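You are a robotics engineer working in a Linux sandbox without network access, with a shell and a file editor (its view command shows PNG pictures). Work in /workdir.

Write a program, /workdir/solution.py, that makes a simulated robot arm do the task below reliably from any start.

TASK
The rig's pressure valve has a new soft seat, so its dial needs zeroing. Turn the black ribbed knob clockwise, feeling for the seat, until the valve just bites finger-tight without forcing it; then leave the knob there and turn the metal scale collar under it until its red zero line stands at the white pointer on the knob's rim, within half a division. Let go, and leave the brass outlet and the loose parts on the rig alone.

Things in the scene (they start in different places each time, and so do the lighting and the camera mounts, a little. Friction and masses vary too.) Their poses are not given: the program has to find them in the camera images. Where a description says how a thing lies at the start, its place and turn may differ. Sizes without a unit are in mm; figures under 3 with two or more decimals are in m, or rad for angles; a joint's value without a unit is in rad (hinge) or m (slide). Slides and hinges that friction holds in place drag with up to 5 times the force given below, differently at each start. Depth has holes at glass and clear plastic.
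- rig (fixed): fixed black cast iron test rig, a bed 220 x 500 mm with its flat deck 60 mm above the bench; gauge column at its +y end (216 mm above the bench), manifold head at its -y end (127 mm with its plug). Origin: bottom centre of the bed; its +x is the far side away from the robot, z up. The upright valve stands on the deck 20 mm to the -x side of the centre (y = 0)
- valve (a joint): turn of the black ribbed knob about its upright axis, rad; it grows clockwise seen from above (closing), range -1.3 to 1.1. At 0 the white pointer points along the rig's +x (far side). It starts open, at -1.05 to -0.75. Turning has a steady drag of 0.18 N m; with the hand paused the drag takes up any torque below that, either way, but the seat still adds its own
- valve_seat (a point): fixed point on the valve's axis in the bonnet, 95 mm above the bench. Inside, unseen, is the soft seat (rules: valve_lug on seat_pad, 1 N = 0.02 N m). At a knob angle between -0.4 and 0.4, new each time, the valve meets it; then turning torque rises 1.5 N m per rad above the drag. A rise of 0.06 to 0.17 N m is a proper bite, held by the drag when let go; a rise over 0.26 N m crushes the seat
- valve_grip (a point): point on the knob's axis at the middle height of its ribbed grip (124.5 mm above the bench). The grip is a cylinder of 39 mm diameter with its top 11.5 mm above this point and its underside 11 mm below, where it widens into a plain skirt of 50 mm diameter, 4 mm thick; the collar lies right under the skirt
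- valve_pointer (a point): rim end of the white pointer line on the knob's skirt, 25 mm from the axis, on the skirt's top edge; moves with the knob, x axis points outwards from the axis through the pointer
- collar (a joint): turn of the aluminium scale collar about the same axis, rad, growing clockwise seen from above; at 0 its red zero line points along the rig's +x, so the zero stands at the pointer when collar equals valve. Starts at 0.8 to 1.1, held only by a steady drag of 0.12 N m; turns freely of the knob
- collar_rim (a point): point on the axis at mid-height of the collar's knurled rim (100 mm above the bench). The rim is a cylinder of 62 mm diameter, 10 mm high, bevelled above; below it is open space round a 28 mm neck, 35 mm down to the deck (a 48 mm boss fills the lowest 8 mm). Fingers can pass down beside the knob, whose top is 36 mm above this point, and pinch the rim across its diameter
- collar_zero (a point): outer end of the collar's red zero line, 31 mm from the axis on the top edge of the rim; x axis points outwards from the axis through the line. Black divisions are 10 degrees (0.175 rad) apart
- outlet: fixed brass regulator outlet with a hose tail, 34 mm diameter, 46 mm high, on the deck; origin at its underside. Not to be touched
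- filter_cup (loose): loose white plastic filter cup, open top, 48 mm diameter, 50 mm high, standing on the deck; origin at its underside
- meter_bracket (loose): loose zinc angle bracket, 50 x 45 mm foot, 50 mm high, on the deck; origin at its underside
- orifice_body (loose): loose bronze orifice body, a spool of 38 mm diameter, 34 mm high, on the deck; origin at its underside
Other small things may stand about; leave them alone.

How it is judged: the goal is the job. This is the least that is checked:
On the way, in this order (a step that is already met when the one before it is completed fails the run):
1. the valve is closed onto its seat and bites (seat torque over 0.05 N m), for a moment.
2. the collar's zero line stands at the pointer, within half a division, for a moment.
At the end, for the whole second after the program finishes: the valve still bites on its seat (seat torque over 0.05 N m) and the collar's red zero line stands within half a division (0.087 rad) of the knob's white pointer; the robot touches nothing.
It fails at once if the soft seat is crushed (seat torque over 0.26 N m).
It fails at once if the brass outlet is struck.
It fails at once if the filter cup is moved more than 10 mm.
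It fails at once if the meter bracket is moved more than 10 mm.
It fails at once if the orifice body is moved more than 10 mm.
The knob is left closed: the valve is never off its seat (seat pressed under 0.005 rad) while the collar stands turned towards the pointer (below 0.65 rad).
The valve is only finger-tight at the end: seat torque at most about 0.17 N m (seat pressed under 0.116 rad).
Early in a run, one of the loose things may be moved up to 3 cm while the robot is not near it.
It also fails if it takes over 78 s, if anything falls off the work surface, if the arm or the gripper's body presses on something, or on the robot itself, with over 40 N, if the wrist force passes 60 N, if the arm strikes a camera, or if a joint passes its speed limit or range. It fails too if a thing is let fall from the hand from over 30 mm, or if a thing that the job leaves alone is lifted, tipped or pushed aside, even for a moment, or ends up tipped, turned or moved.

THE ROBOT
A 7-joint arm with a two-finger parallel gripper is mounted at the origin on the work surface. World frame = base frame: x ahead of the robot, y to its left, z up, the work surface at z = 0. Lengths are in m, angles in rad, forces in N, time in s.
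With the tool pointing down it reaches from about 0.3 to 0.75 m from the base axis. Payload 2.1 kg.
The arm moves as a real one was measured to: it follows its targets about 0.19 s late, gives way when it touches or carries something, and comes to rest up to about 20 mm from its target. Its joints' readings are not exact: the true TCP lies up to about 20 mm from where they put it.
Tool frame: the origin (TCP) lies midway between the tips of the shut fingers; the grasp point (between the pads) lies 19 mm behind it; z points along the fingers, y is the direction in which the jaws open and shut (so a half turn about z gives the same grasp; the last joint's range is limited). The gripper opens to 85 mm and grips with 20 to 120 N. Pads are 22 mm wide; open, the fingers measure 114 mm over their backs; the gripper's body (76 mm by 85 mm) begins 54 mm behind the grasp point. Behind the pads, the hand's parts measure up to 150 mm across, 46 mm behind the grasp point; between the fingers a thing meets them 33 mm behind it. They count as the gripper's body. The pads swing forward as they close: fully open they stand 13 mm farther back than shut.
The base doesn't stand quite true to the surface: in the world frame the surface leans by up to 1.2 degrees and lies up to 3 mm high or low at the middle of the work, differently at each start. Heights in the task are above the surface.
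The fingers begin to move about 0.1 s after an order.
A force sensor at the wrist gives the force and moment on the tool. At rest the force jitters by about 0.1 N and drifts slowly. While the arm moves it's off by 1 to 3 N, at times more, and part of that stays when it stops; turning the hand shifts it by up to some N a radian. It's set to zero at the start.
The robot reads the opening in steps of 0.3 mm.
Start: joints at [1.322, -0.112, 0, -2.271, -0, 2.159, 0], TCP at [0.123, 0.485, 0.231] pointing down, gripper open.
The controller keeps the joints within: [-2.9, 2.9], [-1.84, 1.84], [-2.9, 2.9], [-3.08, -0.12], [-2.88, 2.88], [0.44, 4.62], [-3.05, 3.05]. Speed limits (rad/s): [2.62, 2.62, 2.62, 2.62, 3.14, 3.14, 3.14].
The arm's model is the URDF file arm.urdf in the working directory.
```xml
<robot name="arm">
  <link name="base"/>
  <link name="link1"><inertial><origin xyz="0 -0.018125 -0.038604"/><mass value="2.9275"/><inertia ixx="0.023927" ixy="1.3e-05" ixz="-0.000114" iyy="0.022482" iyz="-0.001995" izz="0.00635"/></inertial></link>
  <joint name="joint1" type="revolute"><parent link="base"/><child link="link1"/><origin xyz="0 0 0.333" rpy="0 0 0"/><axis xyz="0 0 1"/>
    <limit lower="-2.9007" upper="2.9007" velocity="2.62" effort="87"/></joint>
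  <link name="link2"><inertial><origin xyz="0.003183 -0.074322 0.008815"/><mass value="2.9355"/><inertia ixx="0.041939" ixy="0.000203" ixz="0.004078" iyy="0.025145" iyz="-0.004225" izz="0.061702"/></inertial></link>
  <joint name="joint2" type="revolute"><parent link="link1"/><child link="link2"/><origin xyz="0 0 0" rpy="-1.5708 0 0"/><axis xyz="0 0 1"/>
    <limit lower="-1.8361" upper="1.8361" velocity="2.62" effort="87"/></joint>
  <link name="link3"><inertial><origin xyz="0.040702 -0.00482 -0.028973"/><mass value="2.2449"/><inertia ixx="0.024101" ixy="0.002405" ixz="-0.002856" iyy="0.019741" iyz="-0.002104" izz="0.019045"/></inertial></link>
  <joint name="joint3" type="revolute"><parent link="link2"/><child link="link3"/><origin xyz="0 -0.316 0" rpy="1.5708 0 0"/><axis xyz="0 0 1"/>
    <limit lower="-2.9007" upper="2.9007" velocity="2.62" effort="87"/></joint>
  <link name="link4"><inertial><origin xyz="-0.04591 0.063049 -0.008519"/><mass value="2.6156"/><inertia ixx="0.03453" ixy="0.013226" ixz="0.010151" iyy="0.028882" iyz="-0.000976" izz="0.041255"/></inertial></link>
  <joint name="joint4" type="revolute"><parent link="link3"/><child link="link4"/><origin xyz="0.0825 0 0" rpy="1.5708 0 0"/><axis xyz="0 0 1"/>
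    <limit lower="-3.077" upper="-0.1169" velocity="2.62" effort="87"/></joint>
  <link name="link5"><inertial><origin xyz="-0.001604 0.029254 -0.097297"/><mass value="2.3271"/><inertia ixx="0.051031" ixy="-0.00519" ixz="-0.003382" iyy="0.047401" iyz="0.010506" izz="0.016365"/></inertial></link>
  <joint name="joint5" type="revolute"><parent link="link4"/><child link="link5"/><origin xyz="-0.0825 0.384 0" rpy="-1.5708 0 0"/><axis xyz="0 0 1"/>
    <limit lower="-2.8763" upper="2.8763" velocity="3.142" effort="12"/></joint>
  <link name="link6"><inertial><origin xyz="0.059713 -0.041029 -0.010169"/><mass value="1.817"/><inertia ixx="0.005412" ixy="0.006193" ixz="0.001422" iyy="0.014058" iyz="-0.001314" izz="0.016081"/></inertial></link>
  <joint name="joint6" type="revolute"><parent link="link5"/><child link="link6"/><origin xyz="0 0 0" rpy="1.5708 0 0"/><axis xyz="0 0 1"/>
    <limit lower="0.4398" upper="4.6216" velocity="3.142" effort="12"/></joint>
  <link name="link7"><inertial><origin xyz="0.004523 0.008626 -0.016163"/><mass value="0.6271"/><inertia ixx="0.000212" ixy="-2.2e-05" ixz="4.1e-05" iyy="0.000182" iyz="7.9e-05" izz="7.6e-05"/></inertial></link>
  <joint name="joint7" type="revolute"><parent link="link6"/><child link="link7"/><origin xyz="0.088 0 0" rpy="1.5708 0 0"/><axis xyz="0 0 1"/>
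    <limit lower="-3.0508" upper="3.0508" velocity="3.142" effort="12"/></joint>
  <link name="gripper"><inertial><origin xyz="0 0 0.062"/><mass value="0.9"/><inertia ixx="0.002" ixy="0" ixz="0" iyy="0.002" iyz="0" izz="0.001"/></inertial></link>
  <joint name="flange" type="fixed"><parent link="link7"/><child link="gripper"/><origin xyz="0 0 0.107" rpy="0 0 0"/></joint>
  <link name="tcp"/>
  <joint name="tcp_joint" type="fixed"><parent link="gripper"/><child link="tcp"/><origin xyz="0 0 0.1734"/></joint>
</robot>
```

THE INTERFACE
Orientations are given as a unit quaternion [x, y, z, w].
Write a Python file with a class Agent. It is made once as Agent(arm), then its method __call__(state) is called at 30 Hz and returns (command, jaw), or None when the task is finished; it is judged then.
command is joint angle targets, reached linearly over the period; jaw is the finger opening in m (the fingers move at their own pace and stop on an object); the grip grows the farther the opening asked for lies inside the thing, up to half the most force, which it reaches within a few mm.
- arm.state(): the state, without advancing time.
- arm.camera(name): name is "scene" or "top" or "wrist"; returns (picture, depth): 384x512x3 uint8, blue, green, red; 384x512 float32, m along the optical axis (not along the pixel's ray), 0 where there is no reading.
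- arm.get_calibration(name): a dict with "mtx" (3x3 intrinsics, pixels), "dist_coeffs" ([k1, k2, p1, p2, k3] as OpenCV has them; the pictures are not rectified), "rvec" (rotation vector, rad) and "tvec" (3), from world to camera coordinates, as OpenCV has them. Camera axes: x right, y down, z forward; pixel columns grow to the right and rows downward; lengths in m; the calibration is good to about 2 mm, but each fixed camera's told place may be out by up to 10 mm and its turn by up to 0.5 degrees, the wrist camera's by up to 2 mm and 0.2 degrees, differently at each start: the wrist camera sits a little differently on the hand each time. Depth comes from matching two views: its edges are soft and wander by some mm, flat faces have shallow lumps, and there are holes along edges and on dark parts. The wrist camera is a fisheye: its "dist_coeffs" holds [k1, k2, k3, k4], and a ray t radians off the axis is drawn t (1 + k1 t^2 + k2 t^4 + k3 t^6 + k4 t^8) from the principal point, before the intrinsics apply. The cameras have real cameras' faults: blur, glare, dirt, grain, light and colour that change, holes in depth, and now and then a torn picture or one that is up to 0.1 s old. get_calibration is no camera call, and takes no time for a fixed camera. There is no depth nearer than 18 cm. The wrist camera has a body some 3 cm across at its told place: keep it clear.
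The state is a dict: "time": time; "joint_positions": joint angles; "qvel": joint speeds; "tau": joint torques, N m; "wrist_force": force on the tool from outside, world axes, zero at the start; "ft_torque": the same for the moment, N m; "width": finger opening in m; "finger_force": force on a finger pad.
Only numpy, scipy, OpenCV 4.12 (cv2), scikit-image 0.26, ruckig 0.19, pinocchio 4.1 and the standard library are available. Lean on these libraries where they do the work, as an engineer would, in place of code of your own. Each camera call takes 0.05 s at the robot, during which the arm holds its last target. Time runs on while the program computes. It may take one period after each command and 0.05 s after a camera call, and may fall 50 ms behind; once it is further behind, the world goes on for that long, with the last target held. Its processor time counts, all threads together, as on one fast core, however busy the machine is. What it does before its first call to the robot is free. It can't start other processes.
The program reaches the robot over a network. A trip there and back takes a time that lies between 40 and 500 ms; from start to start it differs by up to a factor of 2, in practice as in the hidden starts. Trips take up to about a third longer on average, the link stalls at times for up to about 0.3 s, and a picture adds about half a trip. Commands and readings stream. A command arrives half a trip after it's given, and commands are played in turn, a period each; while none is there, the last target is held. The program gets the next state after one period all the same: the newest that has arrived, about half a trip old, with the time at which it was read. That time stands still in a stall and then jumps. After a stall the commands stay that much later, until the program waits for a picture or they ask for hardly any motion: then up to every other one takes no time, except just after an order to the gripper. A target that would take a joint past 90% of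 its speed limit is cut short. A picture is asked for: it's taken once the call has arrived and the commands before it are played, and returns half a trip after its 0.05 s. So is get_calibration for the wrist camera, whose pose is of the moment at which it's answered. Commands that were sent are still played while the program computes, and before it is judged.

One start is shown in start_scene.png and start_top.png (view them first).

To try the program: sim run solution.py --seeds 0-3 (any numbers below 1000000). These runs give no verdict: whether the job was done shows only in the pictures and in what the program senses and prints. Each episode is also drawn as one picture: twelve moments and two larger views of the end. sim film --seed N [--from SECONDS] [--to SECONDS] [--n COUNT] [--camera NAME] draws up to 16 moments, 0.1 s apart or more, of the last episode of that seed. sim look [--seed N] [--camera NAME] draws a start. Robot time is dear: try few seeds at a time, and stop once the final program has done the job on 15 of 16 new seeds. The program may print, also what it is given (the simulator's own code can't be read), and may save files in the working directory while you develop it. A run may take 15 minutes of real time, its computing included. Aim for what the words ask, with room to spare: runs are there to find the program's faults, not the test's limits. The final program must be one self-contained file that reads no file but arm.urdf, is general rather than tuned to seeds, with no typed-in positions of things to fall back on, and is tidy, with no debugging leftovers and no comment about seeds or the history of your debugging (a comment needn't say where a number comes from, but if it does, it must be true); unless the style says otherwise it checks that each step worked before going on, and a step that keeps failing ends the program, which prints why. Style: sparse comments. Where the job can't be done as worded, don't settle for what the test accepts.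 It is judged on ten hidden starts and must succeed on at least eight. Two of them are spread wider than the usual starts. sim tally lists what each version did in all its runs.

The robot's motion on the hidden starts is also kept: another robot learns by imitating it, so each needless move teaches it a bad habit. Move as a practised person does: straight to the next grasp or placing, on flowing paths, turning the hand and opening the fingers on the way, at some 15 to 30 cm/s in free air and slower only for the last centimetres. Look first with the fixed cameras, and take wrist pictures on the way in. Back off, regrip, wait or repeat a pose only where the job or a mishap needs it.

View /workdir/start_scene.png

View /workdir/start_top.png

```bash
cd /workdir; ls -la; sim --help; sim run --help; sim look --help; sim film --help; nproc; python -V
```

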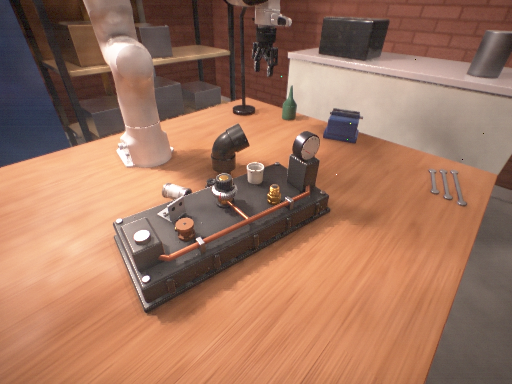

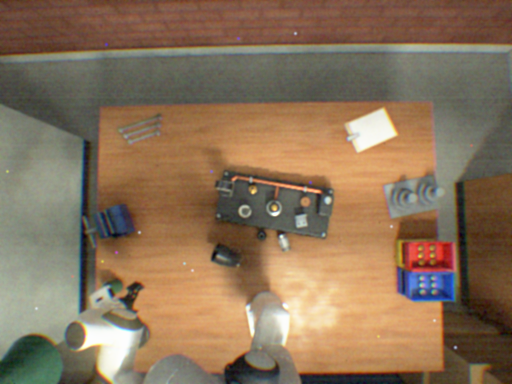

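```text
total 572
drwxr-xr-x  3 agent agent   4096 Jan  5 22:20 .
drwxr-xr-x 23 root  root    4096 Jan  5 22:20 ..
-rw-r--r--  1 agent agent   3548 Jan  1  1970 arm.urdf
drwxr-xr-x  2 agent agent   4096 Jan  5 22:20 pics
-rw-r--r--  1 agent agent 299044 Jan  1  1970 start_scene.png
-rw-r--r--  1 agent agent 266117 Jan  1  1970 start_top.png
usage: sim [-h] {run,look,film,tally} ...

positional arguments:
  {run,look,film,tally}

options:
  -h, --help            show this help message and exit
usage: sim run [-h] [--seeds SEEDS] [--film] program

positional arguments:
  program

options:
  -h, --help     show this help message and exit
  --seeds SEEDS
  --film
usage: sim look [-h] [--seed SEED] [--camera CAMERA]

options:
  -h, --help       show this help message and exit
  --seed SEED
  --camera CAMERA
usage: sim film [-h] [--seed SEED] [--from START] [--to STOP] [--n N]
                [--camera CAMERA]

options:
  -h, --help       show this help message and exit
  --seed SEED
  --from START
  --to STOP
  --n N
  --camera CAMERA
4
Python 3.13.15
```

```bash
cd /workdir; mkdir -p d; cat > probe.py <<'E'
import numpy as np, pickle, os, time
class Agent:
    def __init__(s, arm):
        s.arm=arm
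    def __call__(s, st):
        o={'st':st}
        for n in ('scene','top','wrist'):
            t=s.arm.state()['time']
            o[n]=s.arm.camera(n)+(s.arm.get_calibration(n),)
            print(n,t,s.arm.state()['time'],o[n][2])
        print(st)
        pickle.dump(o,open('d/start_%d.pkl'%(time.time_ns()%10**12),'wb'))
        return None
E
time sim run probe.py --seeds 0-5; ls d pics; sim look --seed 1 --camera wrist
```

```text
seed 0: ran (2.21 s)
  peaks (forces smoothed over 0.04 s; joint_speed as a share of its limit): {'wrist_N': 0.05, 'joint_speed': 0.0}
  printed:
    scene 0.0 0.1833 {'mtx': array([[264.21333333,   0.        , 255.5       ],
           [  0.        , 264.21333333, 191.5       ],
           [  0.        ,   0.        ,   1.        ]]), 'dist_coeffs': array([-0.0033,  0.0014,  0.    ,  0.    ,  0.    ]), 'rvec': array([ 2.02004926,  0.85043243, -0.43851424]), 'tvec': array([-0.34703386, -0.11680776,  1.00262901])}
    top 0.1833 0.4167 {'mtx': array([[267.88571429,   0.        , 258.7       ],
           [  0.        , 267.88571429, 198.81428571],
           [  0.        ,   0.        ,   1.        ]]), 'dist_coeffs': array([-0.0303,  0.    ,  0.    ,  0.    ,  0.    ]), 'rvec': array([ 2.18689242, -2.16988007,  0.06531159]), 'tvec': array([0.00241706, 0.50960614, 1.2203472 ])}
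    wrist 0.4167 0.85 {'mtx': array([[335.44,   0.  , 255.5 ],
           [  0.  , 335.2 , 191.5 ],
           [  0.  ,   0.  ,   1.  ]]), 'dist_coeffs': array([-0.012,  0.   ,  0.   ,  0.   ]), 'rvec': array([-0.38056158, -3.05848245, -0.41063002]), 'tvec': array([ 0.01884523, -0.51502744,  0.24660433])}
    {'time': 0.0, 'joint_positions': array([ 1.32198460e+00, -1.09269491e-01,  2.96386410e-05, -2.27009293e+00,
           -3.58597986e-08,  2.15926073e+00,  2.92932432e-05]), 'qvel': array([-0.00182735, -0.00041632, -0.00126166,  0.00017286,  0.00099766,
            0.00255384,  0.00024553]), 'tau': array([ -0.09024514, -27.39233765,  -0.19949284,  22.77921516,
             0.65927606,   2.35346461,  -0.03949815]), 'wrist_force': array([0., 0., 0.]), 'ft_torque': array([-0.00394093, -0.00254914, -0.00592778]), 'finger_force': 0.0, 'width': 0.085425}
seed 1: ran (2.06 s)
  peaks (forces smoothed over 0.04 s; joint_speed as a share of its limit): {'wrist_N': 0.04, 'joint_speed': 0.0}
  printed:
    scene 0.0 0.15 {'mtx': array([[264.21333333,   0.        , 255.5       ],
           [  0.        , 264.21333333, 191.5       ],
           [  0.        ,   0.        ,   1.        ]]), 'dist_coeffs': array([-0.0033,  0.0014,  0.    ,  0.    ,  0.    ]), 'rvec': array([ 2.09487476,  0.81422339, -0.44376361]), 'tvec': array([-0.37419866, -0.14126731,  0.96961749])}
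    top 0.15 0.375 {'mtx': array([[267.88571429,   0.        , 258.7       ],
           [  0.        , 267.88571429, 198.81428571],
           [  0.        ,   0.        ,   1.        ]]), 'dist_coeffs': array([-0.0303,  0.    ,  0.    ,  0.    ,  0.    ]), 'rvec': array([ 2.21938191, -2.18512089,  0.09054665]), 'tvec': array([-0.00725142,  0.50660358,  1.20364627])}
    wrist 0.375 0.7083 {'mtx': array([[335.44,   0.  , 255.5 ],
           [  0.  , 335.2 , 191.5 ],
           [  0.  ,   0.  ,   1.  ]]), 'dist_coeffs': array([-0.012,  0.   ,  0.   ,  0.   ]), 'rvec': array([-0.38048905, -3.0585022 , -0.41061221]), 'tvec': array([ 0.01884409, -0.51502525,  0.24660476])}
    {'time': 0.0, 'joint_positions': array([ 1.32205200e+00, -1.09229404e-01,  3.62598666e-06, -2.27010914e+00,
            5.13906370e-06,  2.15931726e+00, -7.67574571e-06]), 'qvel': array([-0.00146315, -0.00041231,  0.00157984,  0.00092665,  0.00079978,
            0.00112291,  0.00076773]), 'tau': array([ -0.45132721, -26.97674143,  -0.59088181,  22.93107882,
             0.66925846,   2.39137864,  -0.03940844]), 'wrist_force': array([0., 0., 0.]), 'ft_torque': array([ 0.0058496 , -0.01338361,  0.00395968]), 'finger_force': 0.0, 'width': 0.085425}
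seed 2: ran (2.15 s)
  peaks (forces smoothed over 0.04 s; joint_speed as a share of its limit): {'wrist_N': 0.07, 'joint_speed': 0.0}
  printed:
    scene 0.0 0.2333 {'mtx': array([[264.21333333,   0.        , 255.5       ],
           [  0.        , 264.21333333, 191.5       ],
           [  0.        ,   0.        ,   1.        ]]), 'dist_coeffs': array([-0.0033,  0.0014,  0.    ,  0.    ,  0.    ]), 'rvec': array([ 2.02458042,  0.81604919, -0.40268312]), 'tvec': array([-0.384733  , -0.09802457,  0.94691185])}
    top 0.2333 0.475 {'mtx': array([[267.88571429,   0.        , 258.7       ],
           [  0.        , 267.88571429, 198.81428571],
           [  0.        ,   0.        ,   1.        ]]), 'dist_coeffs': array([-0.0303,  0.    ,  0.    ,  0.    ,  0.    ]), 'rvec': array([ 2.16168065, -2.16125849,  0.0306394 ]), 'tvec': array([0.03449051, 0.50101267, 1.20058223])}
    wrist 0.475 0.8 {'mtx': array([[335.44,   0.  , 255.5 ],
           [  0.  , 335.2 , 191.5 ],
           [  0.  ,   0.  ,   1.  ]]), 'dist_coeffs': array([-0.012,  0.   ,  0.   ,  0.   ]), 'rvec': array([-0.38056189, -3.05848155, -0.41063388]), 'tvec': array([ 0.01884677, -0.51503187,  0.2466086 ])}
    {'time': 0.0, 'joint_positions': array([ 1.32202844e+00, -1.09256394e-01,  1.56043521e-05, -2.27009504e+00,
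           -1.50404532e-05,  2.15932347e+00,  4.72034137e-06]), 'qvel': array([ 1.09371279e-03,  7.29816430e-04,  9.69637184e-04, -1.30421232e-03,
            8.77416555e-04,  4.23033097e-04, -6.82175769e-05]), 'tau': array([-4.73104837e-03, -2.74830603e+01, -1.13988568e-01,  2.27454516e+01,
            6.61087112e-01,  2.34599684e+00, -4.86032907e-02]), 'wrist_force': array([0., 0., 0.]), 'ft_torque': array([ 0.0014732 ,  0.00768578, -0.00418597]), 'finger_force': 0.0, 'width': 0.085425}
seed 3: ran (2.19 s)
  peaks (forces smoothed over 0.04 s; joint_speed as a share of its limit): {'wrist_N': 0.03, 'joint_speed': 0.0}
  printed:
    scene 0.0 0.1833 {'mtx': array([[264.21333333,   0.        , 255.5       ],
           [  0.        , 264.21333333, 191.5       ],
           [  0.        ,   0.        ,   1.        ]]), 'dist_coeffs': array([-0.0033,  0.0014,  0.    ,  0.    ,  0.    ]), 'rvec': array([ 2.03534641,  0.85716373, -0.43048691]), 'tvec': array([-0.35755611, -0.1166725 ,  0.96728087])}
    top 0.1833 0.45 {'mtx': array([[267.88571429,   0.        , 258.7       ],
           [  0.        , 267.88571429, 198.81428571],
           [  0.        ,   0.        ,   1.        ]]), 'dist_coeffs': array([-0.0303,  0.    ,  0.    ,  0.    ,  0.    ]), 'rvec': array([ 2.20663591, -2.17381236,  0.04761229]), 'tvec': array([-0.00979425,  0.484223  ,  1.24042252])}
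    wrist 0.45 0.825 {'mtx': array([[335.44,   0.  , 255.5 ],
           [  0.  , 335.2 , 191.5 ],
           [  0.  ,   0.  ,   1.  ]]), 'dist_coeffs': array([-0.012,  0.   ,  0.   ,  0.   ]), 'rvec': array([-0.38056233, -3.05848314, -0.4106264 ]), 'tvec': array([ 0.01884595, -0.51502837,  0.24660708])}
    {'time': 0.0, 'joint_positions': array([ 1.32201033e+00, -1.09254312e-01, -3.07911638e-06, -2.27009651e+00,
            3.05166381e-05,  2.15929829e+00,  1.04940799e-05]), 'qvel': array([ 2.39475791e-04,  7.19163436e-04, -5.11376119e-04, -1.32120771e-03,
            1.10058059e-04, -1.15757315e-03,  5.04355495e-05]), 'tau': array([  0.48003591, -27.37854446,   0.40917953,  22.77174443,
             0.66918657,   2.3576129 ,  -0.03842799]), 'wrist_force': array([0., 0., 0.]), 'ft_torque': array([-0.00389316, -0.0054122 , -0.00827619]), 'finger_force': 0.0, 'width': 0.085425}
seed 4: ran (2.07 s)
  peaks (forces smoothed over 0.04 s; joint_speed as a share of its limit): {'wrist_N': 0.05, 'joint_speed': 0.0}
  printed:
    scene 0.0 0.1667 {'mtx': array([[264.21333333,   0.        , 255.5       ],
           [  0.        , 264.21333333, 191.5       ],
           [  0.        ,   0.        ,   1.        ]]), 'dist_coeffs': array([-0.0033,  0.0014,  0.    ,  0.    ,  0.    ]), 'rvec': array([ 1.95409176,  0.88877573, -0.50420467]), 'tvec': array([-0.31663187, -0.07587389,  1.01814804])}
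    top 0.1667 0.3833 {'mtx': array([[267.88571429,   0.        , 258.7       ],
           [  0.        , 267.88571429, 198.81428571],
           [  0.        ,   0.        ,   1.        ]]), 'dist_coeffs': array([-0.0303,  0.    ,  0.    ,  0.    ,  0.    ]), 'rvec': array([ 2.15894765, -2.22453262,  0.06757984]), 'tvec': array([0.0134015 , 0.52009837, 1.22710939])}
    wrist 0.3833 0.7167 {'mtx': array([[335.44,   0.  , 255.5 ],
           [  0.  , 335.2 , 191.5 ],
           [  0.  ,   0.  ,   1.  ]]), 'dist_coeffs': array([-0.012,  0.   ,  0.   ,  0.   ]), 'rvec': array([-0.38052619, -3.05849488, -0.41060821]), 'tvec': array([ 0.01884273, -0.51502355,  0.24660579])}
    {'time': 0.0, 'joint_positions': array([ 1.32203154e+00, -1.09227316e-01,  1.03636103e-05, -2.27007974e+00,
            9.13222116e-06,  2.15930573e+00, -3.01402749e-05]), 'qvel': array([-0.00049868, -0.00078289, -0.00068447,  0.00018685,  0.00070747,
           -0.00047284,  0.00019808]), 'tau': array([ -0.30494884, -26.96341403,  -0.44605703,  22.93497058,
             0.66244415,   2.40215121,  -0.051131  ]), 'wrist_force': array([0., 0., 0.]), 'ft_torque': array([ 0.01537234, -0.01104106,  0.01650813]), 'finger_force': 0.0, 'width': 0.085425}
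seed 5: ran (2.08 s)
  peaks (forces smoothed over 0.04 s; joint_speed as a share of its limit): {'wrist_N': 0.05, 'joint_speed': 0.0}
  printed:
    scene 0.0 0.1167 {'mtx': array([[264.21333333,   0.        , 255.5       ],
           [  0.        , 264.21333333, 191.5       ],
           [  0.        ,   0.        ,   1.        ]]), 'dist_coeffs': array([-0.0033,  0.0014,  0.    ,  0.    ,  0.    ]), 'rvec': array([ 2.00231002,  0.85469627, -0.45748724]), 'tvec': array([-0.35769774, -0.10715223,  0.999537  ])}
    top 0.1167 0.475 {'mtx': array([[267.88571429,   0.        , 258.7       ],
           [  0.        , 267.88571429, 198.81428571],
           [  0.        ,   0.        ,   1.        ]]), 'dist_coeffs': array([-0.0303,  0.    ,  0.    ,  0.    ,  0.    ]), 'rvec': array([ 2.17304583, -2.19479776,  0.05726944]), 'tvec': array([8.66248704e-04, 4.99218576e-01, 1.23089768e+00])}
    wrist 0.475 0.75 {'mtx': array([[335.44,   0.  , 255.5 ],
           [  0.  , 335.2 , 191.5 ],
           [  0.  ,   0.  ,   1.  ]]), 'dist_coeffs': array([-0.012,  0.   ,  0.   ,  0.   ]), 'rvec': array([-0.38056171, -3.05848058, -0.41063896]), 'tvec': array([ 0.01884757, -0.51503243,  0.24660658])}
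    {'time': 0.0, 'joint_positions': array([ 1.32201187e+00, -1.09279606e-01,  5.37699608e-06, -2.27012631e+00,
            1.26758301e-05,  2.15927397e+00, -3.57607120e-05]), 'qvel': array([-0.00078819, -0.00180571,  0.0004964 , -0.00050845,  0.00075303,
           -0.00239642, -0.00084229]), 'tau': array([ -0.11952164, -27.54820025,  -0.23686576,  22.71179534,
             0.65269678,   2.33928315,  -0.03566011]), 'wrist_force': array([0., 0., 0.]), 'ft_torque': array([-0.00129914,  0.00347739,  0.00557428]), 'finger_force': 0.0, 'width': 0.085425}
6 run
d:
start_947422992234.pkl
start_947677163169.pkl
start_947747378205.pkl
start_947816430051.pkl
start_953079358217.pkl
start_953080107877.pkl

pics:
picture: /workdir/pics/look_1.png

real	0m12.037s
user	0m0.033s
sys	0m0.004s
```

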